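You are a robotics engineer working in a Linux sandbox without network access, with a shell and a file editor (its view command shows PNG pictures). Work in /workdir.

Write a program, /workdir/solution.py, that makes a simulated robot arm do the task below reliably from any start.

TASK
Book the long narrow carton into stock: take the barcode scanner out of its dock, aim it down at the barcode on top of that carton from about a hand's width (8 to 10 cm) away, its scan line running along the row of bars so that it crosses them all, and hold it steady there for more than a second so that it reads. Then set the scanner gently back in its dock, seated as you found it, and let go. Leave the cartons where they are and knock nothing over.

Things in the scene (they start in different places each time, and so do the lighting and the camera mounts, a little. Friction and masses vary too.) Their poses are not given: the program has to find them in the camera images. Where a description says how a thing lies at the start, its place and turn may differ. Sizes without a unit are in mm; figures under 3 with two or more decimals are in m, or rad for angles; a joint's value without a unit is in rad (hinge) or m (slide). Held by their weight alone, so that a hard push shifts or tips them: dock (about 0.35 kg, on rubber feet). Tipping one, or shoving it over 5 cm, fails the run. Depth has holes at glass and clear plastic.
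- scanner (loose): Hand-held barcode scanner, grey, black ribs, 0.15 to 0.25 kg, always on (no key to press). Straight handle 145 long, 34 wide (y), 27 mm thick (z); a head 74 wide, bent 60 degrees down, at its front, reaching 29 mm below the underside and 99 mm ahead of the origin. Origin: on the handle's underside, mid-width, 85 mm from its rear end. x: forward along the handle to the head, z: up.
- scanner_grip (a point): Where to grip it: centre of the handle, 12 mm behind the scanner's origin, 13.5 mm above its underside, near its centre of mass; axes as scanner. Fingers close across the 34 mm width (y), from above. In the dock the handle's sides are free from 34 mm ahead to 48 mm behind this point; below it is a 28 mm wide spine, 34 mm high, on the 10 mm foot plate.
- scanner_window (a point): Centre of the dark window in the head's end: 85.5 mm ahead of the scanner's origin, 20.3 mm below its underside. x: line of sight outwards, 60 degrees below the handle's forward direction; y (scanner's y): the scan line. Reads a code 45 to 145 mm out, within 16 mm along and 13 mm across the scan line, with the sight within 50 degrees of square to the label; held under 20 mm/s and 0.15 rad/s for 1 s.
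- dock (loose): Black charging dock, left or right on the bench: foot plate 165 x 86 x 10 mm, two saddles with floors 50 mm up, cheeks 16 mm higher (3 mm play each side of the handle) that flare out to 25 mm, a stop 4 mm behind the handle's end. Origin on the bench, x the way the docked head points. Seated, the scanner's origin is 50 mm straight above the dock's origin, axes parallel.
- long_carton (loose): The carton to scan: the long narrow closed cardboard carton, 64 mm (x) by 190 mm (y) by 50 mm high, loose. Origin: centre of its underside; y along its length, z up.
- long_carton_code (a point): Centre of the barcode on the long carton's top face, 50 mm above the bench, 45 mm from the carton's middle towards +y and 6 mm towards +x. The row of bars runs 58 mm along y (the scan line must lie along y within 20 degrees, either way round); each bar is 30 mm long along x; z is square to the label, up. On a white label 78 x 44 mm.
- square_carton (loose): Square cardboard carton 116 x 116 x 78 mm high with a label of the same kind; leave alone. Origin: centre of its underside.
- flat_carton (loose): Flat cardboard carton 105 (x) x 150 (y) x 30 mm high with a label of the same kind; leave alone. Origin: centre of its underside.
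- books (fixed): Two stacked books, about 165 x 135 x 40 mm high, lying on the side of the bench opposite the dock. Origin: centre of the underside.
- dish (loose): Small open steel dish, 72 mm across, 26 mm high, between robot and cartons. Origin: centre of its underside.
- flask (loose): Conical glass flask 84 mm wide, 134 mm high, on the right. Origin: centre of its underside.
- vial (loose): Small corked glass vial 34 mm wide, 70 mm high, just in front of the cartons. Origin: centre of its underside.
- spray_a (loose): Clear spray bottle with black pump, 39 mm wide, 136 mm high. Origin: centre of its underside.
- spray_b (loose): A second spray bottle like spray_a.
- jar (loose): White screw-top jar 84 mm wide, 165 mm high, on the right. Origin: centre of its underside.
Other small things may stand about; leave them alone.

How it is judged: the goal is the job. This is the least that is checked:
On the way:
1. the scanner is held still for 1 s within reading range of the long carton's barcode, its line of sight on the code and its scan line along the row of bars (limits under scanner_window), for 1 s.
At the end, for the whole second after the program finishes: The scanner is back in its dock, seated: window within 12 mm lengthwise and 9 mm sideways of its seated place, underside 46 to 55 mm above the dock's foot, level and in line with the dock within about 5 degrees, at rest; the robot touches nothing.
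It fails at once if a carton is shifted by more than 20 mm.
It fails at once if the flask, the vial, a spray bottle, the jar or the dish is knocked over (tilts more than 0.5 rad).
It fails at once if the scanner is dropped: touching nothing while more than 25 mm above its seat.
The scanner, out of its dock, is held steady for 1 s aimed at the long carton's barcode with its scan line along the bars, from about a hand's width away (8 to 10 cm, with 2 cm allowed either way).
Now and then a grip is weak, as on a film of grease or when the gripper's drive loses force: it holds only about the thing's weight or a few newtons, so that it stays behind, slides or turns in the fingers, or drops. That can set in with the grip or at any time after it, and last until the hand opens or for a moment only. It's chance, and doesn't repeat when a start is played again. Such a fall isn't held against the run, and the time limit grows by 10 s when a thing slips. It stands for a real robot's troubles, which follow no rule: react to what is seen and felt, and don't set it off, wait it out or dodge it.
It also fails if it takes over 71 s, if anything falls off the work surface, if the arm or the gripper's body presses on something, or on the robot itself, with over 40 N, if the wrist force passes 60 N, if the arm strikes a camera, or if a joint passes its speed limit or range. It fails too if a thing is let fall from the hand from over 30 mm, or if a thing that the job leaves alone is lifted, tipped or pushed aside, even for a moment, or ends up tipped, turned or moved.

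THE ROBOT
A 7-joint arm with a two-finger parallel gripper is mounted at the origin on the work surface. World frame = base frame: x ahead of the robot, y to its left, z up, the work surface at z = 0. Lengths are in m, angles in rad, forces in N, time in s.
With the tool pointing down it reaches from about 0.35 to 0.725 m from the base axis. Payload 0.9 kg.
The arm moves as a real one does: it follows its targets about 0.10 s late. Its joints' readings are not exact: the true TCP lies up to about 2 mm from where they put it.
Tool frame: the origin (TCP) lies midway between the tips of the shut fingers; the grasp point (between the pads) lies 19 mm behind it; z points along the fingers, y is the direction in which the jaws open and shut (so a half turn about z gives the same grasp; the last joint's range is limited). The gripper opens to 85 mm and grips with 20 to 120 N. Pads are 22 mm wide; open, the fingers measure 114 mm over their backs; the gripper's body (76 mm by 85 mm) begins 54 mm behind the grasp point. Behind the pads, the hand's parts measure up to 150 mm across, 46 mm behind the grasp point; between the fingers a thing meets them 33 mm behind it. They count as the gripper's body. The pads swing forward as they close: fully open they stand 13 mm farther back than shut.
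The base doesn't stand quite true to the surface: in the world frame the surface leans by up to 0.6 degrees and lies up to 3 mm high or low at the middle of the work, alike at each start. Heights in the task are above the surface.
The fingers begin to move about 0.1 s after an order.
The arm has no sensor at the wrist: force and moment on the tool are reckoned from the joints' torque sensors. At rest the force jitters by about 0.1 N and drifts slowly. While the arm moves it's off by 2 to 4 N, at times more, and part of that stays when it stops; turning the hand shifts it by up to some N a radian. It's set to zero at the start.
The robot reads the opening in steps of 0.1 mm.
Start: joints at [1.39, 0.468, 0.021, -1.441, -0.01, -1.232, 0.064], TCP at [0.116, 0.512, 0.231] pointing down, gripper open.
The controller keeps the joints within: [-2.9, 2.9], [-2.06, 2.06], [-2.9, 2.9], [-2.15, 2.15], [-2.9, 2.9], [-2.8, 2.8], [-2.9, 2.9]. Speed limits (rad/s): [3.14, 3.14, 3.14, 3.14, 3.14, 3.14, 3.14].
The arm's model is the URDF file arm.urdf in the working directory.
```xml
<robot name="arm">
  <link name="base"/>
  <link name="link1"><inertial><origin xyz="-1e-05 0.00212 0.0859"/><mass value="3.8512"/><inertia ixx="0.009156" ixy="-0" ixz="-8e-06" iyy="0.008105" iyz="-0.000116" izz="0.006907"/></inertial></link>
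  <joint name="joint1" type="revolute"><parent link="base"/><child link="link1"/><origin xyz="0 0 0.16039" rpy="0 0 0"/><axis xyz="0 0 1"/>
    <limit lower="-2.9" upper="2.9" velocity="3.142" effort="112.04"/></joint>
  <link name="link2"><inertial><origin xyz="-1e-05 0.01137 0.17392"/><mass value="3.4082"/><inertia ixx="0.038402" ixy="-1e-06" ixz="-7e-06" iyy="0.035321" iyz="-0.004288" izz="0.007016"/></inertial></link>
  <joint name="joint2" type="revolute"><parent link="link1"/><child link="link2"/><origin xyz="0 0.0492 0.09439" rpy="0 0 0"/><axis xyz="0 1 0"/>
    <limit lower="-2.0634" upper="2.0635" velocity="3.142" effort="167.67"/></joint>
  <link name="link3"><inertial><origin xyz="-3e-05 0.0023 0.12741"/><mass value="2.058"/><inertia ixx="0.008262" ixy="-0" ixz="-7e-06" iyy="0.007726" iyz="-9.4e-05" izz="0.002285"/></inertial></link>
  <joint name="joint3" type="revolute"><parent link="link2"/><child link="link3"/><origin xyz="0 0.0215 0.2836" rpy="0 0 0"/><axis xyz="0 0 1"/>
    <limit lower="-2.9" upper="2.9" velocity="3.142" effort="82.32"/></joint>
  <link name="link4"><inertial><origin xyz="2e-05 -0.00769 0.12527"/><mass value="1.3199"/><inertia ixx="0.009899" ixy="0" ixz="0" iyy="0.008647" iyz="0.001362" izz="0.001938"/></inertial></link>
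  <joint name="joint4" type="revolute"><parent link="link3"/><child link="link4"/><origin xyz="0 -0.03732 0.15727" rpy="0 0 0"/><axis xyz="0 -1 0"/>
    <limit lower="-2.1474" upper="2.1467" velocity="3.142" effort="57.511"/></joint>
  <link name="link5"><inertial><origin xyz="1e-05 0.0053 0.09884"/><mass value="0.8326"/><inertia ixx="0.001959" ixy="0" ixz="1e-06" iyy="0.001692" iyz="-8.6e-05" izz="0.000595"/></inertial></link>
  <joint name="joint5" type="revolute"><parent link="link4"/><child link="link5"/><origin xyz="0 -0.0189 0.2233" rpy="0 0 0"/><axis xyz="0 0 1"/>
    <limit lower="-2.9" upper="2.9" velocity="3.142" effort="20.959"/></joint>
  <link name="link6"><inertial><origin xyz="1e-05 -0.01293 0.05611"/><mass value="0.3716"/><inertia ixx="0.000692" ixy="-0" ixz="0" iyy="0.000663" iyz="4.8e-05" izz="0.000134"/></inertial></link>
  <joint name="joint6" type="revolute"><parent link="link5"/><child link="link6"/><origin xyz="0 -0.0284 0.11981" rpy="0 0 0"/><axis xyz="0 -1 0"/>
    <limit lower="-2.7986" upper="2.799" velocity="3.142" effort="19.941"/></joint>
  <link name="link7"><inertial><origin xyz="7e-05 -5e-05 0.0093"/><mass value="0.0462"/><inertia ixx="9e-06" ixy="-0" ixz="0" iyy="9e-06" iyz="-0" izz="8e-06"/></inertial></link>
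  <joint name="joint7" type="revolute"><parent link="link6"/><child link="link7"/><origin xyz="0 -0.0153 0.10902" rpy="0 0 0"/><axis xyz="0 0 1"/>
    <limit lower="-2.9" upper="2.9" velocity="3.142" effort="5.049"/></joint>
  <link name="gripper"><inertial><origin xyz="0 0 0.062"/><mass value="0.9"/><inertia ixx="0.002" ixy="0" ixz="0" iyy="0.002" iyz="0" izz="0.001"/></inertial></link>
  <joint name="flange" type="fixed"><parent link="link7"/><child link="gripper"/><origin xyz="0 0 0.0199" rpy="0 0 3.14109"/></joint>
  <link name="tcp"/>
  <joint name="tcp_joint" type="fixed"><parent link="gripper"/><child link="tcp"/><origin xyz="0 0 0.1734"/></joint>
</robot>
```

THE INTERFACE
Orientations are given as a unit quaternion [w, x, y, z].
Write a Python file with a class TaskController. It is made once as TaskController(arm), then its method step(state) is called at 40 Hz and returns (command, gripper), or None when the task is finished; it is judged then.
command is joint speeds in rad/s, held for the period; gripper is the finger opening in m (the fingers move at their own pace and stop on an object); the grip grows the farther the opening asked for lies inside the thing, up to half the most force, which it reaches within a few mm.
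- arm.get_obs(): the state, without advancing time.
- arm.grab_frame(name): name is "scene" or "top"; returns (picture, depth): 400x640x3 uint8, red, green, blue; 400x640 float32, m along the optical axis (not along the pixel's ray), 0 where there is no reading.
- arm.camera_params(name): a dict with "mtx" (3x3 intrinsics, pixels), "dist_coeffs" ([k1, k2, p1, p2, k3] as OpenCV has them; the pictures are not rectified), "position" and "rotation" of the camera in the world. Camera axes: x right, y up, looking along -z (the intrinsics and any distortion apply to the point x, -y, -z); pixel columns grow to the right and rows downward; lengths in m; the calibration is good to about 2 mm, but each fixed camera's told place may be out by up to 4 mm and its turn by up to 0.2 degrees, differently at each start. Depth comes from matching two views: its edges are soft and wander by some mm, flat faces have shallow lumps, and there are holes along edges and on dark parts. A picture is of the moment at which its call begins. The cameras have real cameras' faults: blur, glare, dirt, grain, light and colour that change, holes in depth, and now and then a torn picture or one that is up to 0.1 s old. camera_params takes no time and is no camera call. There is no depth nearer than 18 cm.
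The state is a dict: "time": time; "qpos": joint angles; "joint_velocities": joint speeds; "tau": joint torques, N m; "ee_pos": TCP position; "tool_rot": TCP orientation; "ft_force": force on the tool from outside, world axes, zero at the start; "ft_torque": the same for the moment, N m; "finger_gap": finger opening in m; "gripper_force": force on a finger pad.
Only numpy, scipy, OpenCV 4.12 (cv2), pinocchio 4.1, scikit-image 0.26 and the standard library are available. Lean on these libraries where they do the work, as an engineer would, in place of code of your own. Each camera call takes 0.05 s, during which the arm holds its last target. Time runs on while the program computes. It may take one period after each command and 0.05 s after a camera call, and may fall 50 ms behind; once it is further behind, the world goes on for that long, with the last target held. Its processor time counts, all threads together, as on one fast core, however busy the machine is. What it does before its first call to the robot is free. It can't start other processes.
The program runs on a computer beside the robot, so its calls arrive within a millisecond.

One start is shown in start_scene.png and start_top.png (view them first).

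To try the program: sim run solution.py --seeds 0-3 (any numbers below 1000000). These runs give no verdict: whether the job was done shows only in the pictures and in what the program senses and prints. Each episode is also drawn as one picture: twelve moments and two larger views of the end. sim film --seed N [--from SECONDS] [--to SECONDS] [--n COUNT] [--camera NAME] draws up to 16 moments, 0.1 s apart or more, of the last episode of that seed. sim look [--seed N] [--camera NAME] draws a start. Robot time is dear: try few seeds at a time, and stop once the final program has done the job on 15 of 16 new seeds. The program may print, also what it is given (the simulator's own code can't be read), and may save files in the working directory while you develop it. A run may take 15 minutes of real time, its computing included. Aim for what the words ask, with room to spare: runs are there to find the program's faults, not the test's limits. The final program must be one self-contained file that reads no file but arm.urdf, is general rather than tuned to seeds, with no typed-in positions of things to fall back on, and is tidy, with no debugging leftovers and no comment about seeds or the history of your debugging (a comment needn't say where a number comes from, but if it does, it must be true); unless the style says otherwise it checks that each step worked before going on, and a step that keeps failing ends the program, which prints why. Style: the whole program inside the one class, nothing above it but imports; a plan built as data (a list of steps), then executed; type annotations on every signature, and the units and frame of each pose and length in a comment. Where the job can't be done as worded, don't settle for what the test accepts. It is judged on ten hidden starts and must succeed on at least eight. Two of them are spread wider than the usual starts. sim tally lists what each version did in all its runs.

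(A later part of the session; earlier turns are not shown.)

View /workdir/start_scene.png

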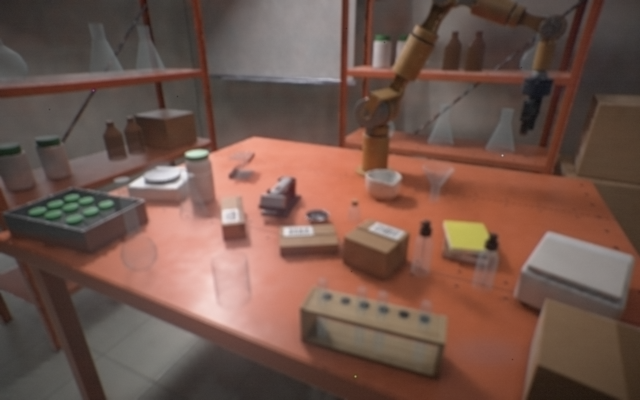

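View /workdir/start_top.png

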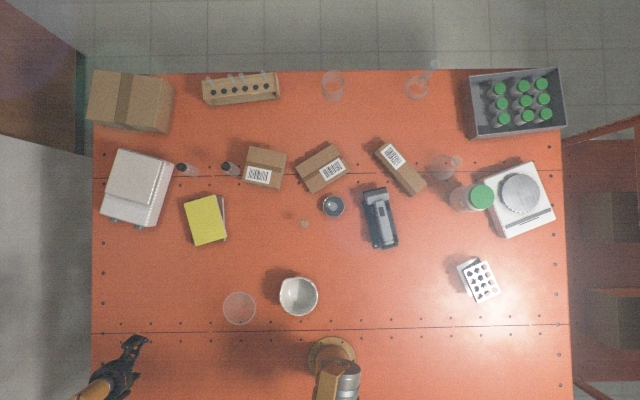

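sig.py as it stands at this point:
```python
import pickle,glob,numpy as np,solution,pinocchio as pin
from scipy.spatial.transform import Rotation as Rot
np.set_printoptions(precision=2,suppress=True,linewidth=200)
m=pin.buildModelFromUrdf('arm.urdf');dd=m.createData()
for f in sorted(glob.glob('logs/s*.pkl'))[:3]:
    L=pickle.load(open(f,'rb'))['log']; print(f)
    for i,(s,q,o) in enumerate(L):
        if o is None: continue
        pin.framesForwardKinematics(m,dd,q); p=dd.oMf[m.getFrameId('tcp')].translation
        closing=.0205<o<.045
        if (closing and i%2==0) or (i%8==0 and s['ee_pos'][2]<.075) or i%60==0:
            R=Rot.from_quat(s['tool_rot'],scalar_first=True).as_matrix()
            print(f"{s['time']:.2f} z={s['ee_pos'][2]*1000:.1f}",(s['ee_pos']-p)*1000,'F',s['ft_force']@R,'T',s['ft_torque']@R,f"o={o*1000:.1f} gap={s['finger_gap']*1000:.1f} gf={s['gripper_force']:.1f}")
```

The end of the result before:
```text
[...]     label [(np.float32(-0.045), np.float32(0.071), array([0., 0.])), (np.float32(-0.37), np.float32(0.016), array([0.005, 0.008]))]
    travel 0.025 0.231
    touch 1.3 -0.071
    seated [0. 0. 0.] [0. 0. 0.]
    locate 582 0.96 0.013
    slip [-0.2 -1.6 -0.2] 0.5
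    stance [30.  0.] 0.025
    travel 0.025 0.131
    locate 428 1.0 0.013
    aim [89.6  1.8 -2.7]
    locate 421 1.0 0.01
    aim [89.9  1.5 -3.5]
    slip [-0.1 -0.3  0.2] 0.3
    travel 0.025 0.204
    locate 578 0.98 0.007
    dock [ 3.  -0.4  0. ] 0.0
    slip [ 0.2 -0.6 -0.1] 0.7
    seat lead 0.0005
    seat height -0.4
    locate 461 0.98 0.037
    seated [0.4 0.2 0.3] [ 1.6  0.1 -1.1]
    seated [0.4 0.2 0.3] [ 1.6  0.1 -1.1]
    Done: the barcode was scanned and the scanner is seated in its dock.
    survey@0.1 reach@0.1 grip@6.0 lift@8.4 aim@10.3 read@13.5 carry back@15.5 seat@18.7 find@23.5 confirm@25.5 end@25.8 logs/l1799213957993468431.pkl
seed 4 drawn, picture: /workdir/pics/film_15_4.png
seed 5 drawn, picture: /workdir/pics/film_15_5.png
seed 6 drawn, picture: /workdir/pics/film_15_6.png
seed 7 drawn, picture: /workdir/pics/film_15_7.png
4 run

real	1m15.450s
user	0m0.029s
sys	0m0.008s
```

```bash
cd /workdir; cat > sig.py <<'E'
import pickle,sys,numpy as np,pinocchio as pin
from scipy.spatial.transform import Rotation as Rot
np.set_printoptions(precision=2,suppress=True,linewidth=200)
m=pin.buildModelFromUrdf('arm.urdf');dd=m.createData()
L=pickle.load(open(sys.argv[1],'rb'))['log']; a,b,k=float(sys.argv[2]),float(sys.argv[3]),int(sys.argv[4])
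for i,(s,q,o) in enumerate(L):
    if o is None or not a<=s['time']<=b or i%k: continue
    pin.framesForwardKinematics(m,dd,q); p=dd.oMf[m.getFrameId('tcp')].translation
    R=Rot.from_quat(s['tool_rot'],scalar_first=True).as_matrix()
    print(f"{s['time']:.2f} z={s['ee_pos'][2]*1000:.1f}",(s['ee_pos']-p)*1000,'F',s['ft_force']@R,'T',s['ft_torque']@R,f"o={o*1000:.1f} gap={s['finger_gap']*1000:.1f} gf={s['gripper_force']:.2f}")
E
python sig.py logs/l1799213966860555471.pkl 6.9 8.7 2;echo; python sig.py logs/l1799213956583729499.pkl 6.0 7.9 2; echo; python sig.py logs/l1799213967658183657.pkl 8 30.2 14; echo;  python sig.py logs/l1799213957993468431.pkl 7.6 23.5 10; sim film --seed 6 --from 10 --to 30 --n 12
```

```text
6.92 z=46.9 [ 0.33 -0.3   0.28] F [ 2.59 -5.71 -1.95] T [0.8  0.29 0.19] o=58.0 gap=58.0 gf=0.00
6.97 z=46.8 [ 0.31 -0.31  0.26] F [ 2.61 -5.61 -1.92] T [0.8  0.32 0.19] o=58.0 gap=58.0 gf=0.00
7.03 z=46.9 [ 0.33 -0.31  0.28] F [ 2.52 -5.67 -1.96] T [0.8  0.31 0.19] o=58.0 gap=58.0 gf=0.00
7.08 z=46.9 [ 0.33 -0.32  0.27] F [ 2.59 -5.66 -2.03] T [0.8  0.31 0.19] o=57.0 gap=58.0 gf=0.00
7.12 z=46.9 [ 0.33 -0.3   0.28] F [ 2.63 -5.67 -1.99] T [0.78 0.31 0.19] o=56.0 gap=58.0 gf=0.00
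7.17 z=46.9 [ 0.33 -0.31  0.28] F [ 2.66 -5.74 -1.98] T [0.8  0.31 0.2 ] o=55.0 gap=57.6 gf=0.00
7.22 z=46.9 [ 0.35 -0.31  0.28] F [ 2.68 -5.72 -1.99] T [0.8  0.32 0.19] o=54.0 gap=56.5 gf=0.00
7.28 z=46.9 [ 0.33 -0.3   0.28] F [ 2.7  -5.73 -2.01] T [0.8  0.33 0.19] o=53.0 gap=55.6 gf=0.00
7.33 z=46.9 [ 0.34 -0.31  0.29] F [ 2.81 -5.9  -2.01] T [0.81 0.33 0.18] o=52.0 gap=54.6 gf=0.00
7.38 z=46.9 [ 0.34 -0.31  0.29] F [ 2.8  -5.93 -1.95] T [0.83 0.33 0.19] o=51.0 gap=53.5 gf=0.00
7.42 z=46.9 [ 0.32 -0.32  0.28] F [ 2.72 -5.83 -1.93] T [0.82 0.32 0.19] o=50.0 gap=52.6 gf=0.00
7.47 z=46.8 [ 0.32 -0.3   0.26] F [ 2.79 -5.87 -1.88] T [0.82 0.34 0.2 ] o=49.0 gap=51.6 gf=0.00
7.53 z=46.9 [ 0.35 -0.32  0.29] F [ 2.78 -5.86 -1.91] T [0.83 0.32 0.21] o=48.0 gap=50.5 gf=0.00
7.58 z=46.9 [ 0.33 -0.3   0.27] F [ 2.72 -5.92 -1.79] T [0.83 0.33 0.2 ] o=47.0 gap=49.6 gf=0.00
7.62 z=46.9 [ 0.32 -0.32  0.28] F [ 2.79 -5.9  -1.7 ] T [0.84 0.34 0.19] o=46.0 gap=48.6 gf=0.00
7.67 z=46.9 [ 0.34 -0.31  0.28] F [ 2.7  -5.89 -1.66] T [0.83 0.34 0.21] o=45.0 gap=47.5 gf=0.00
7.72 z=46.8 [ 0.33 -0.31  0.27] F [ 2.71 -5.95 -1.62] T [0.84 0.34 0.21] o=44.0 gap=46.6 gf=0.00
7.78 z=46.9 [ 0.32 -0.3   0.28] F [ 2.71 -5.88 -1.53] T [0.84 0.35 0.17] o=43.0 gap=45.6 gf=0.00
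7.83 z=46.9 [ 0.35 -0.32  0.3 ] F [ 2.97 -5.93 -1.55] T [0.87 0.37 0.19] o=42.0 gap=44.5 gf=0.00
7.88 z=46.9 [ 0.34 -0.3   0.28] F [ 2.9  -5.99 -1.54] T [0.85 0.37 0.2 ] o=41.0 gap=43.6 gf=0.00
7.92 z=46.9 [ 0.32 -0.33  0.28] F [ 2.92 -6.05 -1.59] T [0.87 0.35 0.2 ] o=40.0 gap=42.6 gf=0.00
7.97 z=46.9 [ 0.35 -0.3   0.29] F [ 2.88 -6.14 -1.51] T [0.87 0.36 0.2 ] o=39.0 gap=41.5 gf=0.00
8.03 z=46.9 [ 0.33 -0.31  0.27] F [ 2.89 -6.17 -1.62] T [0.88 0.36 0.2 ] o=38.0 gap=40.6 gf=0.00
8.07 z=46.9 [ 0.34 -0.3   0.28] F [ 2.9  -6.18 -1.54] T [0.88 0.37 0.21] o=37.0 gap=39.6 gf=0.00
8.12 z=46.9 [ 0.35 -0.32  0.28] F [ 2.92 -6.14 -1.58] T [0.88 0.36 0.21] o=36.0 gap=38.5 gf=0.00
8.18 z=46.9 [ 0.33 -0.33  0.29] F [ 2.98 -5.71 -1.92] T [0.78 0.39 0.19] o=38.1 gap=37.6 gf=0.32
8.22 z=46.9 [ 0.35 -0.32  0.29] F [ 3.07 -6.23 -1.98] T [0.86 0.4  0.23] o=38.1 gap=36.6 gf=0.32
8.28 z=46.9 [ 0.33 -0.31  0.28] F [ 3.08 -7.18 -1.56] T [1.03 0.4  0.25] o=36.6 gap=37.6 gf=0.00
8.32 z=46.8 [ 0.34 -0.29  0.27] F [ 2.89 -7.08 -1.58] T [1.   0.37 0.24] o=35.1 gap=38.1 gf=0.00
8.38 z=46.8 [ 0.33 -0.3   0.27] F [ 3.11 -7.12 -1.47] T [1.02 0.41 0.25] o=33.6 gap=37.5 gf=0.00
8.43 z=46.9 [ 0.32 -0.34  0.28] F [ 2.71 -6.51 -1.88] T [0.94 0.35 0.25] o=32.1 gap=36.0 gf=0.20
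8.47 z=46.9 [ 0.33 -0.34  0.28] F [ 2.49 -6.9  -1.48] T [0.96 0.33 0.25] o=30.6 gap=34.5 gf=0.23
8.53 z=46.9 [ 0.35 -0.34  0.35] F [  0.9   -8.16 -10.57] T [1.16 0.03 0.28] o=20.0 gap=33.6 gf=33.57
8.57 z=47.0 [ 0.35 -0.34  0.39] F [ -0.2   -8.74 -16.28] T [ 1.28 -0.16  0.28] o=20.0 gap=33.3 gf=58.05
8.62 z=47.0 [ 0.35 -0.34  0.39] F [ -0.13  -8.72 -16.5 ] T [ 1.26 -0.17  0.26] o=20.0 gap=33.3 gf=58.05
8.68 z=47.0 [ 0.38 -0.36  0.39] F [ -0.21  -8.63 -16.56] T [ 1.28 -0.15  0.27] o=20.0 gap=33.3 gf=58.05

6.03 z=45.0 [0.48 0.09 0.28] F [ 7.06  3.59 -0.86] T [-0.93  2.05  0.76] o=58.0 gap=58.0 gf=0.00
6.08 z=45.0 [0.48 0.08 0.26] F [ 7.1   3.55 -0.93] T [-0.94  2.06  0.78] o=58.0 gap=58.0 gf=0.00
6.13 z=45.0 [0.48 0.07 0.26] F [ 7.1   3.6  -0.99] T [-0.95  2.07  0.76] o=58.0 gap=58.0 gf=0.00
6.18 z=45.0 [0.5  0.09 0.26] F [ 7.09  3.61 -0.95] T [-0.95  2.06  0.75] o=57.0 gap=58.0 gf=0.00
6.23 z=45.0 [0.49 0.08 0.27] F [ 6.98  3.66 -0.93] T [-0.95  2.06  0.78] o=56.0 gap=58.0 gf=0.00
6.28 z=45.0 [0.48 0.09 0.27] F [ 7.05  3.61 -0.94] T [-0.96  2.05  0.78] o=55.0 gap=57.6 gf=0.00
6.33 z=45.0 [0.49 0.08 0.27] F [ 7.05  3.64 -0.99] T [-0.95  2.05  0.76] o=54.0 gap=56.5 gf=0.00
6.38 z=45.0 [0.49 0.07 0.27] F [ 7.12  3.62 -0.97] T [-0.92  2.06  0.78] o=53.0 gap=55.6 gf=0.00
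6.43 z=45.0 [0.49 0.07 0.26] F [ 6.97  3.35 -0.96] T [-0.87  2.04  0.79] o=52.0 gap=54.6 gf=0.00
6.48 z=45.1 [0.5  0.1  0.28] F [ 7.1   3.38 -1.  ] T [-0.86  2.08  0.81] o=51.0 gap=53.5 gf=0.00
6.53 z=45.0 [0.51 0.09 0.27] F [ 7.12  3.32 -0.98] T [-0.87  2.07  0.82] o=50.0 gap=52.6 gf=0.00
6.58 z=45.1 [0.51 0.08 0.28] F [ 7.07  3.43 -1.06] T [-0.9   2.06  0.79] o=49.0 gap=51.6 gf=0.00
6.63 z=45.0 [0.5  0.09 0.27] F [ 7.1   3.44 -0.92] T [-0.9   2.07  0.79] o=48.0 gap=50.5 gf=0.00
6.68 z=45.0 [0.49 0.09 0.27] F [ 7.21  3.51 -0.97] T [-0.91  2.1   0.81] o=47.0 gap=49.6 gf=0.00
6.73 z=45.0 [0.5  0.09 0.27] F [ 7.19  3.59 -0.95] T [-0.91  2.08  0.8 ] o=46.0 gap=48.6 gf=0.00
6.78 z=45.0 [0.48 0.07 0.26] F [ 7.23  3.52 -1.  ] T [-0.92  2.1   0.82] o=45.0 gap=47.5 gf=0.00
6.83 z=45.0 [0.5  0.08 0.27] F [ 7.25  3.59 -1.  ] T [-0.94  2.09  0.8 ] o=44.0 gap=46.6 gf=0.00
6.88 z=45.1 [0.5  0.09 0.28] F [ 7.13  3.59 -0.98] T [-0.92  2.06  0.8 ] o=43.0 gap=45.6 gf=0.00
6.93 z=45.1 [0.5  0.09 0.28] F [ 7.19  3.56 -0.93] T [-0.93  2.07  0.78] o=42.0 gap=44.5 gf=0.00
6.98 z=45.0 [0.5  0.08 0.27] F [ 7.13  3.57 -0.85] T [-0.92  2.07  0.8 ] o=41.0 gap=43.6 gf=0.00
7.03 z=45.1 [0.5  0.08 0.29] F [ 7.04  3.56 -0.82] T [-0.95  2.06  0.79] o=40.0 gap=42.6 gf=0.00
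7.08 z=45.1 [0.5  0.1  0.28] F [ 7.13  3.54 -0.8 ] T [-0.96  2.07  0.78] o=39.0 gap=41.5 gf=0.00
7.13 z=45.0 [0.49 0.09 0.28] F [ 7.07  3.6  -0.84] T [-0.96  2.08  0.77] o=38.0 gap=40.6 gf=0.00
7.18 z=45.1 [0.51 0.08 0.29] F [ 7.02  3.59 -0.8 ] T [-0.97  2.07  0.78] o=37.0 gap=39.6 gf=0.00
7.23 z=45.0 [0.5  0.09 0.27] F [ 7.01  3.64 -0.71] T [-0.98  2.06  0.78] o=36.0 gap=38.5 gf=0.00
7.28 z=45.1 [0.53 0.14 0.3 ] F [ 6.59  3.   -1.1 ] T [-0.95  2.03  0.7 ] o=37.6 gap=37.6 gf=0.34
7.33 z=45.1 [0.57 0.16 0.28] F [ 6.43  3.06 -1.23] T [-0.95  1.94  0.65] o=37.6 gap=36.6 gf=0.28
7.38 z=45.1 [0.57 0.16 0.28] F [ 6.61  3.25 -1.06] T [-1.    2.    0.66] o=36.9 gap=35.5 gf=0.26
7.43 z=45.0 [0.58 0.15 0.28] F [ 6.48  3.56 -0.57] T [-1.07  1.91  0.64] o=35.4 gap=37.5 gf=0.00
7.48 z=45.0 [0.57 0.13 0.27] F [ 6.23  3.42 -0.53] T [-1.03  1.85  0.64] o=33.9 gap=37.6 gf=0.00
7.53 z=45.1 [0.56 0.14 0.28] F [ 6.26  3.29 -0.38] T [-0.96  1.86  0.67] o=32.4 gap=36.3 gf=0.00
7.58 z=45.1 [0.59 0.17 0.29] F [ 6.18  3.23 -0.71] T [-1.03  1.92  0.61] o=30.9 gap=34.8 gf=0.21
7.63 z=45.1 [0.61 0.16 0.32] F [ 5.28  3.58 -6.72] T [-1.11  1.77  0.58] o=29.4 gap=33.7 gf=25.18
7.68 z=45.1 [0.64 0.17 0.37] F [  3.26   4.62 -14.61] T [-1.37  1.38  0.51] o=20.0 gap=33.3 gf=58.24
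7.73 z=45.2 [0.62 0.18 0.39] F [  3.26   4.54 -14.6 ] T [-1.37  1.35  0.5 ] o=20.0 gap=33.3 gf=58.24
7.78 z=45.2 [0.64 0.19 0.39] F [  3.31   4.68 -14.66] T [-1.37  1.33  0.5 ] o=20.0 gap=33.3 gf=58.24
7.83 z=45.1 [0.61 0.18 0.37] F [  3.24   4.59 -14.72] T [-1.38  1.36  0.5 ] o=20.0 gap=33.3 gf=58.24
7.88 z=45.2 [0.64 0.18 0.39] F [  3.3    4.57 -14.72] T [-1.37  1.34  0.51] o=20.0 gap=33.3 gf=58.24

8.18 z=43.4 [ 0.24 -0.39  0.29] F [ 2.3   4.68 -0.48] T [-0.77  0.31 -0.85] o=39.5 gap=42.1 gf=0.00
8.53 z=43.4 [ 0.24 -0.39  0.29] F [ 2.3   4.5  -0.47] T [-0.75  0.3  -0.83] o=32.5 gap=35.1 gf=0.00
8.88 z=43.5 [ 0.26 -0.44  0.4 ] F [  0.39   2.45 -13.72] T [-0.46 -0.08 -0.85] o=20.0 gap=33.3 gf=58.27
9.23 z=43.5 [ 0.24 -0.47  0.39] F [  0.46   2.45 -13.81] T [-0.46 -0.06 -0.84] o=20.0 gap=33.3 gf=58.28
9.58 z=46.8 [ -1.53   0.89 -10.23] F [3.99 4.39 2.36] T [-0.61  0.6  -1.1 ] o=20.0 gap=33.3 gf=59.54
9.93 z=84.2 [  0.06  -0.3  -13.98] F [0.31 4.52 2.36] T [-0.54  0.14 -0.56] o=20.0 gap=33.3 gf=59.55
10.28 z=121.6 [ 0.41 -0.53 -4.69] F [2.   5.51 1.51] T [-0.76  0.3  -0.9 ] o=20.0 gap=33.3 gf=59.54
10.63 z=128.5 [ 0.15 -0.32  0.4 ] F [1.02 5.44 0.91] T [-0.89  0.05 -0.75] o=20.0 gap=33.3 gf=59.54
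11.53 z=131.8 [ -0.14  -0.14 -11.08] F [2.45 5.75 2.07] T [-0.88  0.3  -0.99] o=20.0 gap=33.3 gf=59.55
11.88 z=178.6 [ 0.8  -0.58 -8.15] F [1.69 6.06 1.38] T [-0.8   0.3  -0.92] o=20.0 gap=33.3 gf=59.55
12.23 z=189.1 [-0.96 -0.79  0.94] F [0.84 5.61 2.09] T [-0.74  0.15 -0.76] o=20.0 gap=33.3 gf=59.55
12.58 z=189.7 [-8.1  -3.54  1.81] F [2.56 6.3  1.11] T [-0.97  0.31 -1.08] o=20.0 gap=33.3 gf=59.53
12.93 z=189.0 [-16.21  -8.13   1.36] F [3.06 5.46 0.64] T [-0.89  0.32 -1.06] o=20.0 gap=33.3 gf=59.54
13.28 z=188.7 [-23.35 -15.85   1.29] F [4.32 8.87 0.99] T [-1.37  0.48 -1.56] o=20.0 gap=33.3 gf=59.58
13.63 z=189.0 [-26.02 -25.43   1.01] F [ 6.83  5.93 -0.29] T [-1.24  0.71 -1.59] o=20.0 gap=33.3 gf=59.56
13.98 z=190.3 [-22.88 -33.62   0.59] F [ 7.17  4.83 -0.16] T [-1.13  0.83 -1.5 ] o=20.0 gap=33.3 gf=59.55
14.33 z=192.7 [-15.51 -36.63   0.28] F [8.16 2.55 1.14] T [-0.62  1.26 -1.33] o=20.0 gap=33.3 gf=59.55
14.68 z=195.7 [ -7.73 -32.53   0.12] F [ 8.94  0.8  -1.66] T [-0.75  1.17 -1.25] o=20.0 gap=33.3 gf=59.61
15.03 z=198.6 [ -2.59 -22.78   0.31] F [10.83  0.35 -0.39] T [-0.4   1.7  -1.46] o=20.0 gap=33.3 gf=59.66
15.38 z=200.5 [ -0.69 -11.02   0.61] F [ 7.15  0.18 -1.21] T [-0.41  1.09 -0.9 ] o=20.0 gap=33.3 gf=59.69
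15.73 z=201.3 [ 0.03 -2.    0.88] F [6.92 0.68 0.36] T [-0.2   1.25 -0.92] o=20.0 gap=33.3 gf=59.70
16.08 z=201.3 [ 0.3  -0.11  0.9 ] F [ 8.55 -1.52  0.56] T [ 0.13  1.52 -0.92] o=20.0 gap=33.3 gf=59.70
16.73 z=202.5 [-0.17  0.55 -0.27] F [ 9.69 -3.46 -0.74] T [ 0.22  1.5  -0.82] o=20.0 gap=33.1 gf=65.92
17.08 z=206.0 [0.85 1.04 0.9 ] F [ 8.59 -0.61 -0.14] T [-0.11  1.4  -1.06] o=20.0 gap=33.1 gf=66.00
17.73 z=205.6 [0.2  0.31 0.55] F [8.99 0.15 0.52] T [-0.14  1.51 -1.18] o=20.0 gap=33.1 gf=66.00
18.08 z=205.6 [0.2  0.29 0.56] F [9.08 0.19 0.58] T [-0.12  1.53 -1.19] o=20.0 gap=33.1 gf=66.00
18.43 z=205.6 [0.2  0.28 0.55] F [9.01 0.18 0.53] T [-0.15  1.51 -1.19] o=20.0 gap=33.1 gf=66.00
18.78 z=205.6 [0.19 0.3  0.55] F [8.97 0.12 0.48] T [-0.14  1.5  -1.17] o=20.0 gap=33.1 gf=66.00
19.13 z=205.6 [0.19 0.29 0.51] F [8.93 0.12 0.45] T [-0.14  1.51 -1.19] o=20.0 gap=33.1 gf=66.00
20.07 z=205.6 [0.19 0.52 0.53] F [8.74 0.14 0.37] T [-0.16  1.47 -1.13] o=20.0 gap=33.1 gf=66.00
20.43 z=205.9 [0.83 8.19 0.96] F [ 8.26  1.43 -2.05] T [-0.67  1.15 -1.24] o=20.0 gap=33.1 gf=66.00
20.77 z=205.8 [ 1.35 17.18  1.17] F [ 7.81  0.92 -1.41] T [-0.56  1.12 -1.1 ] o=20.0 gap=33.1 gf=65.99
21.12 z=205.1 [ 4.76 27.94  1.29] F [ 7.63 -0.63  0.26] T [-0.19  1.23 -0.9 ] o=20.0 gap=33.1 gf=65.97
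21.48 z=204.1 [11.51 34.7   1.46] F [8.19 3.87 0.16] T [-0.95  1.25 -1.54] o=20.0 gap=33.1 gf=65.96
21.82 z=202.6 [19.67 34.94  1.66] F [8.31 1.24 1.27] T [-0.45  1.27 -1.27] o=20.0 gap=33.1 gf=65.99
22.18 z=200.7 [25.61 28.92  1.82] F [6.09 4.51 0.54] T [-0.96  0.7  -1.28] o=20.0 gap=33.1 gf=66.06
22.52 z=198.6 [26.46 19.59  1.9 ] F [4.13 5.11 0.44] T [-0.97  0.41 -1.14] o=20.0 gap=33.1 gf=65.96
22.88 z=196.4 [21.97 10.7   1.82] F [ 3.72  6.94 -0.22] T [-1.3   0.26 -1.31] o=20.0 gap=33.1 gf=65.87
23.23 z=194.7 [14.23  4.43  1.63] F [ 3.22  6.58 -0.5 ] T [-1.23  0.16 -1.18] o=20.0 gap=33.1 gf=65.86
23.57 z=193.7 [6.24 0.85 1.38] F [ 2.37  4.79 -0.65] T [-1.    0.04 -0.89] o=20.0 gap=33.1 gf=65.86
23.93 z=192.9 [ 0.96 -0.24  0.7 ] F [3.04 6.08 3.36] T [-0.65  0.58 -1.13] o=20.0 gap=33.1 gf=65.86
24.27 z=187.8 [ 0.6  -0.49 17.66] F [3.47 5.91 1.26] T [-0.76  0.52 -1.15] o=20.0 gap=33.1 gf=65.87
24.62 z=139.7 [-0.62 -0.49  7.32] F [2.75 5.01 0.22] T [-1.04  0.13 -0.98] o=20.0 gap=33.1 gf=65.87
25.70 z=132.7 [ 0.32 -0.36  0.54] F [ 1.11  4.92 -1.95] T [-1.22 -0.3  -0.72] o=20.0 gap=33.1 gf=65.87
26.05 z=126.6 [ 0.04 -0.78  9.49] F [1.62 5.42 0.55] T [-0.88  0.1  -0.85] o=20.0 gap=33.1 gf=65.87
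26.40 z=94.0 [-0.83 -0.66  9.42] F [2.12 6.42 0.97] T [-1.1   0.11 -1.05] o=20.0 gap=33.1 gf=65.87
26.75 z=77.8 [-0.14 -0.88  1.63] F [ 3.13  4.64 -0.24] T [-0.91  0.18 -0.98] o=20.0 gap=33.1 gf=65.90
27.10 z=73.0 [ 0.42 -0.45  2.37] F [ 1.61  6.72 -0.32] T [-1.25 -0.07 -1.01] o=20.0 gap=33.1 gf=65.91
27.45 z=67.3 [ 0.48 -0.33  2.31] F [ 2.56  5.57 -0.71] T [-1.12  0.05 -1.  ] o=20.0 gap=33.1 gf=65.91
27.80 z=61.8 [ 0.49 -0.33  2.3 ] F [ 0.44  4.77 -0.12] T [-0.93 -0.19 -0.61] o=20.0 gap=33.1 gf=65.91
28.15 z=56.2 [ 0.52 -0.33  2.31] F [ 1.85  6.61 -0.72] T [-1.28 -0.03 -1.04] o=20.0 gap=33.1 gf=65.91
28.50 z=50.9 [ 0.41 -0.28  0.56] F [2.81 4.61 2.52] T [-0.56  0.43 -0.91] o=20.0 gap=33.1 gf=65.91
28.85 z=49.5 [ 0.49 -0.33  1.2 ] F [2.67 6.61 1.85] T [-0.94  0.35 -1.14] o=20.0 gap=33.1 gf=65.91
29.20 z=47.5 [ 0.55 -0.39  0.4 ] F [ 0.81  6.87 -2.52] T [-1.01  0.25 -1.11] o=20.0 gap=33.1 gf=66.36
29.55 z=47.4 [ 0.64 -0.49  0.34] F [ 1.54  6.01 -3.01] T [-0.84  0.44 -1.18] o=33.1 gap=33.1 gf=66.57
29.90 z=47.4 [ 0.62 -0.51  0.31] F [ 2.01  7.48 -0.64] T [-1.2   0.19 -1.12] o=52.2 gap=39.0 gf=0.00

7.67 z=46.6 [0.89 1.06 0.31] F [ 0.73  2.86 -2.92] T [-0.23  0.23  0.19] o=36.6 gap=36.6 gf=0.00
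7.92 z=46.0 [ 0.31  0.1  -0.37] F [ 0.06  2.63 -2.11] T [-0.21  0.12  0.14] o=32.8 gap=36.6 gf=0.00
8.17 z=46.3 [0.33 0.15 0.01] F [0.3  3.46 0.48] T [-0.36  0.09  0.2 ] o=20.0 gap=33.1 gf=60.13
8.42 z=46.6 [0.3  0.12 0.24] F [0.5  3.98 0.8 ] T [-0.44  0.07  0.23] o=20.0 gap=33.1 gf=60.09
8.67 z=47.5 [ 0.55  0.34 -3.77] F [0.04 4.92 1.47] T [-0.54 -0.    0.25] o=20.0 gap=33.1 gf=60.08
8.92 z=60.8 [ -0.83  -0.76 -12.46] F [-0.09  3.26  3.48] T [-0.41 -0.11  0.15] o=20.0 gap=33.1 gf=60.08
9.17 z=90.9 [  0.35   0.17 -13.42] F [-0.89  3.54  2.24] T [-0.41 -0.15  0.13] o=20.0 gap=33.1 gf=60.08
9.42 z=119.3 [ 0.64  0.4  -7.12] F [-0.77  3.96  1.71] T [-0.48 -0.12  0.19] o=20.0 gap=33.1 gf=60.07
9.67 z=131.4 [0.52 0.29 0.03] F [-0.68  3.56  0.57] T [-0.36 -0.07  0.15] o=20.0 gap=33.1 gf=60.07
9.92 z=131.8 [0.33 0.14 0.47] F [-1.14  4.2   0.94] T [-0.46 -0.12  0.18] o=20.0 gap=33.1 gf=60.07
10.47 z=132.0 [-0.85  1.72  0.53] F [-1.75  3.19  1.09] T [-0.34 -0.22  0.07] o=20.0 gap=33.1 gf=60.07
10.72 z=134.9 [-5.31  7.16  2.04] F [-1.87  4.78  2.3 ] T [-0.58 -0.27  0.19] o=20.0 gap=33.1 gf=60.05
10.97 z=137.3 [-10.66  13.97   0.86] F [-1.22  1.86  2.73] T [-0.23 -0.22  0.06] o=20.0 gap=33.1 gf=60.02
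11.22 z=142.4 [-14.39  21.54  -0.66] F [-3.4   1.78  1.37] T [-0.11 -0.37 -0.03] o=20.0 gap=33.1 gf=59.94
11.47 z=150.8 [-14.72  27.54  -2.4 ] F [0.05 2.03 1.06] T [-0.08  0.05  0.1 ] o=20.0 gap=33.1 gf=59.91
11.72 z=162.8 [-11.72  29.78  -3.77] F [-1.82  1.01  2.26] T [ 0.03 -0.11 -0.04] o=20.0 gap=33.1 gf=59.89
11.97 z=176.9 [-7.19 27.   -4.05] F [2.87 1.02 1.49] T [0.03 0.52 0.15] o=20.0 gap=33.1 gf=59.91
12.22 z=190.5 [-3.2  19.91 -2.88] F [2.86 0.94 1.93] T [-0.    0.59  0.12] o=20.0 gap=33.1 gf=59.92
12.47 z=200.7 [-0.8  10.88 -0.66] F [ 1.84 -0.63  1.95] T [0.1  0.53 0.02] o=20.0 gap=33.1 gf=59.93
12.72 z=205.6 [0.28 3.03 1.37] F [ 3.33  0.24 -0.5 ] T [0.08 0.85 0.13] o=20.0 gap=33.1 gf=59.94
12.97 z=205.4 [0.36 0.33 0.95] F [ 3.62 -0.11  0.74] T [0.06 0.82 0.11] o=20.0 gap=33.1 gf=59.95
13.52 z=205.1 [0.34 0.18 0.64] F [2.9  0.09 0.44] T [0.02 0.75 0.08] o=20.0 gap=33.1 gf=59.95
13.77 z=205.1 [0.34 0.17 0.63] F [2.92 0.08 0.42] T [0.04 0.75 0.1 ] o=20.0 gap=33.1 gf=59.95
14.02 z=205.1 [ 0.33 -0.06  0.64] F [2.91 0.41 0.59] T [-0.    0.76  0.12] o=20.0 gap=33.1 gf=59.95
14.27 z=205.1 [ 0.31 -0.08  0.63] F [2.94 0.29 0.65] T [0.02 0.74 0.09] o=20.0 gap=33.1 gf=59.95
14.52 z=205.1 [ 0.34 -0.09  0.63] F [2.79 0.28 0.7 ] T [-0.01  0.74  0.1 ] o=20.0 gap=33.1 gf=59.95
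14.77 z=205.1 [ 0.34 -0.08  0.62] F [2.79 0.34 0.85] T [-0.01  0.72  0.1 ] o=20.0 gap=33.1 gf=59.95
15.02 z=205.1 [ 0.33 -0.07  0.62] F [2.72 0.36 0.9 ] T [0.   0.7  0.11] o=20.0 gap=33.1 gf=59.95
15.57 z=205.1 [ 0.32 -0.12  0.63] F [2.59 0.3  0.82] T [-0.01  0.69  0.1 ] o=20.0 gap=33.1 gf=59.95
15.82 z=205.1 [ 0.88 -4.89  2.08] F [ 3.62 -0.39  0.78] T [0.08 0.81 0.09] o=20.0 gap=33.1 gf=59.96
16.07 z=199.3 [  2.39 -13.64   2.38] F [-0.59 -0.09  3.31] T [-0.04  0.22 -0.07] o=20.0 gap=33.1 gf=59.99
16.32 z=190.5 [  5.38 -22.43   4.88] F [1.02 0.98 3.17] T [-0.12  0.37  0.06] o=20.0 gap=33.1 gf=60.01
16.57 z=177.2 [  9.91 -28.93   6.02] F [0.21 0.04 1.86] T [ 0.11  0.24 -0.03] o=20.0 gap=33.1 gf=60.02
16.82 z=162.5 [ 14.61 -30.73   5.69] F [0.03 2.04 2.41] T [-0.11  0.1   0.07] o=20.0 gap=33.1 gf=60.03
17.07 z=149.4 [ 17.21 -27.46   4.29] F [-1.03  0.96  1.25] T [ 0.05 -0.05  0.02] o=20.0 gap=33.1 gf=60.07
17.32 z=139.7 [ 16.16 -20.75   2.57] F [-2.9   4.12  1.96] T [-0.36 -0.4   0.09] o=20.0 gap=33.1 gf=60.04
17.57 z=133.7 [ 11.84 -12.95   1.1 ] F [-0.89  2.79  0.61] T [-0.24 -0.05  0.13] o=20.0 gap=33.1 gf=59.98
17.82 z=130.7 [ 6.15 -6.05  0.08] F [-0.94  3.52  3.1 ] T [-0.46 -0.18  0.15] o=20.0 gap=33.1 gf=59.95
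18.07 z=130.2 [ 1.61 -1.13 -0.01] F [-0.75  4.64 -0.03] T [-0.47 -0.02  0.2 ] o=20.0 gap=33.1 gf=59.94
18.32 z=130.6 [ 0.69 -0.02  0.46] F [-0.53  5.19  1.04] T [-0.55 -0.05  0.24] o=20.0 gap=33.1 gf=59.95
18.87 z=130.7 [0.38 0.3  2.95] F [-0.32  5.43  1.09] T [-0.6  -0.05  0.27] o=20.0 gap=33.1 gf=59.95
19.12 z=122.8 [ 0.21  1.35 13.47] F [0.93 5.68 1.57] T [-0.69  0.06  0.32] o=20.0 gap=33.1 gf=60.00
19.37 z=96.4 [-0.43  0.52 10.38] F [-1.94  2.9   0.57] T [-0.29 -0.19  0.05] o=20.0 gap=33.1 gf=60.02
19.62 z=80.0 [0.07 0.2  1.7 ] F [-2.62  3.12  2.71] T [-0.38 -0.35  0.04] o=20.0 gap=33.1 gf=60.03
19.87 z=77.5 [0.7  0.53 2.77] F [-1.06  3.21  1.62] T [-0.36 -0.16  0.11] o=20.0 gap=33.1 gf=60.03
20.12 z=73.2 [0.5  0.34 2.45] F [-0.71  3.27  1.05] T [-0.36 -0.09  0.14] o=20.0 gap=33.1 gf=60.03
20.37 z=69.2 [0.5  0.3  2.39] F [0.   3.87 1.91] T [-0.47 -0.06  0.2 ] o=20.0 gap=33.1 gf=60.03
20.62 z=65.2 [0.47 0.31 2.37] F [-0.22  3.9   0.23] T [-0.37  0.01  0.18] o=20.0 gap=33.1 gf=60.03
20.87 z=61.3 [0.5  0.33 2.4 ] F [-0.63  3.82 -0.41] T [-0.36  0.01  0.17] o=20.0 gap=33.1 gf=60.03
21.12 z=57.3 [0.5  0.32 2.39] F [-2.27  4.65  0.73] T [-0.49 -0.23  0.16] o=20.0 gap=33.1 gf=60.03
21.37 z=53.3 [0.49 0.33 1.98] F [-0.73  4.91  0.72] T [-0.54 -0.08  0.21] o=20.0 gap=33.1 gf=60.03
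21.62 z=51.7 [0.56 0.36 1.26] F [-0.63  3.79  0.58] T [-0.38 -0.03  0.16] o=20.0 gap=33.1 gf=60.03
21.87 z=50.2 [0.47 0.28 1.25] F [0.26 3.42 0.89] T [-0.36  0.04  0.19] o=20.0 gap=33.1 gf=60.03
22.12 z=48.7 [0.5  0.32 1.24] F [0.59 3.62 1.74] T [-0.41  0.02  0.21] o=20.0 gap=33.1 gf=60.03
22.37 z=47.2 [0.5  0.33 1.25] F [0.12 3.94 0.94] T [-0.42  0.03  0.2 ] o=20.0 gap=33.1 gf=60.03
22.62 z=46.3 [0.51 0.32 0.4 ] F [-0.87  3.8  -4.58] T [-0.49 -0.18  0.19] o=20.0 gap=33.1 gf=60.70
22.87 z=46.3 [0.52 0.34 0.41] F [-0.82  3.74 -4.64] T [-0.48 -0.16  0.18] o=32.6 gap=33.1 gf=60.70
23.12 z=46.2 [0.5  0.31 0.35] F [ 0.09  3.52 -0.67] T [-0.36  0.07  0.19] o=39.7 gap=35.1 gf=0.00
23.37 z=46.3 [0.52 0.33 0.37] F [ 0.25  3.38 -0.36] T [-0.38  0.05  0.18] o=58.0 gap=51.4 gf=0.00
picture: /workdir/pics/part_0_6.png
```

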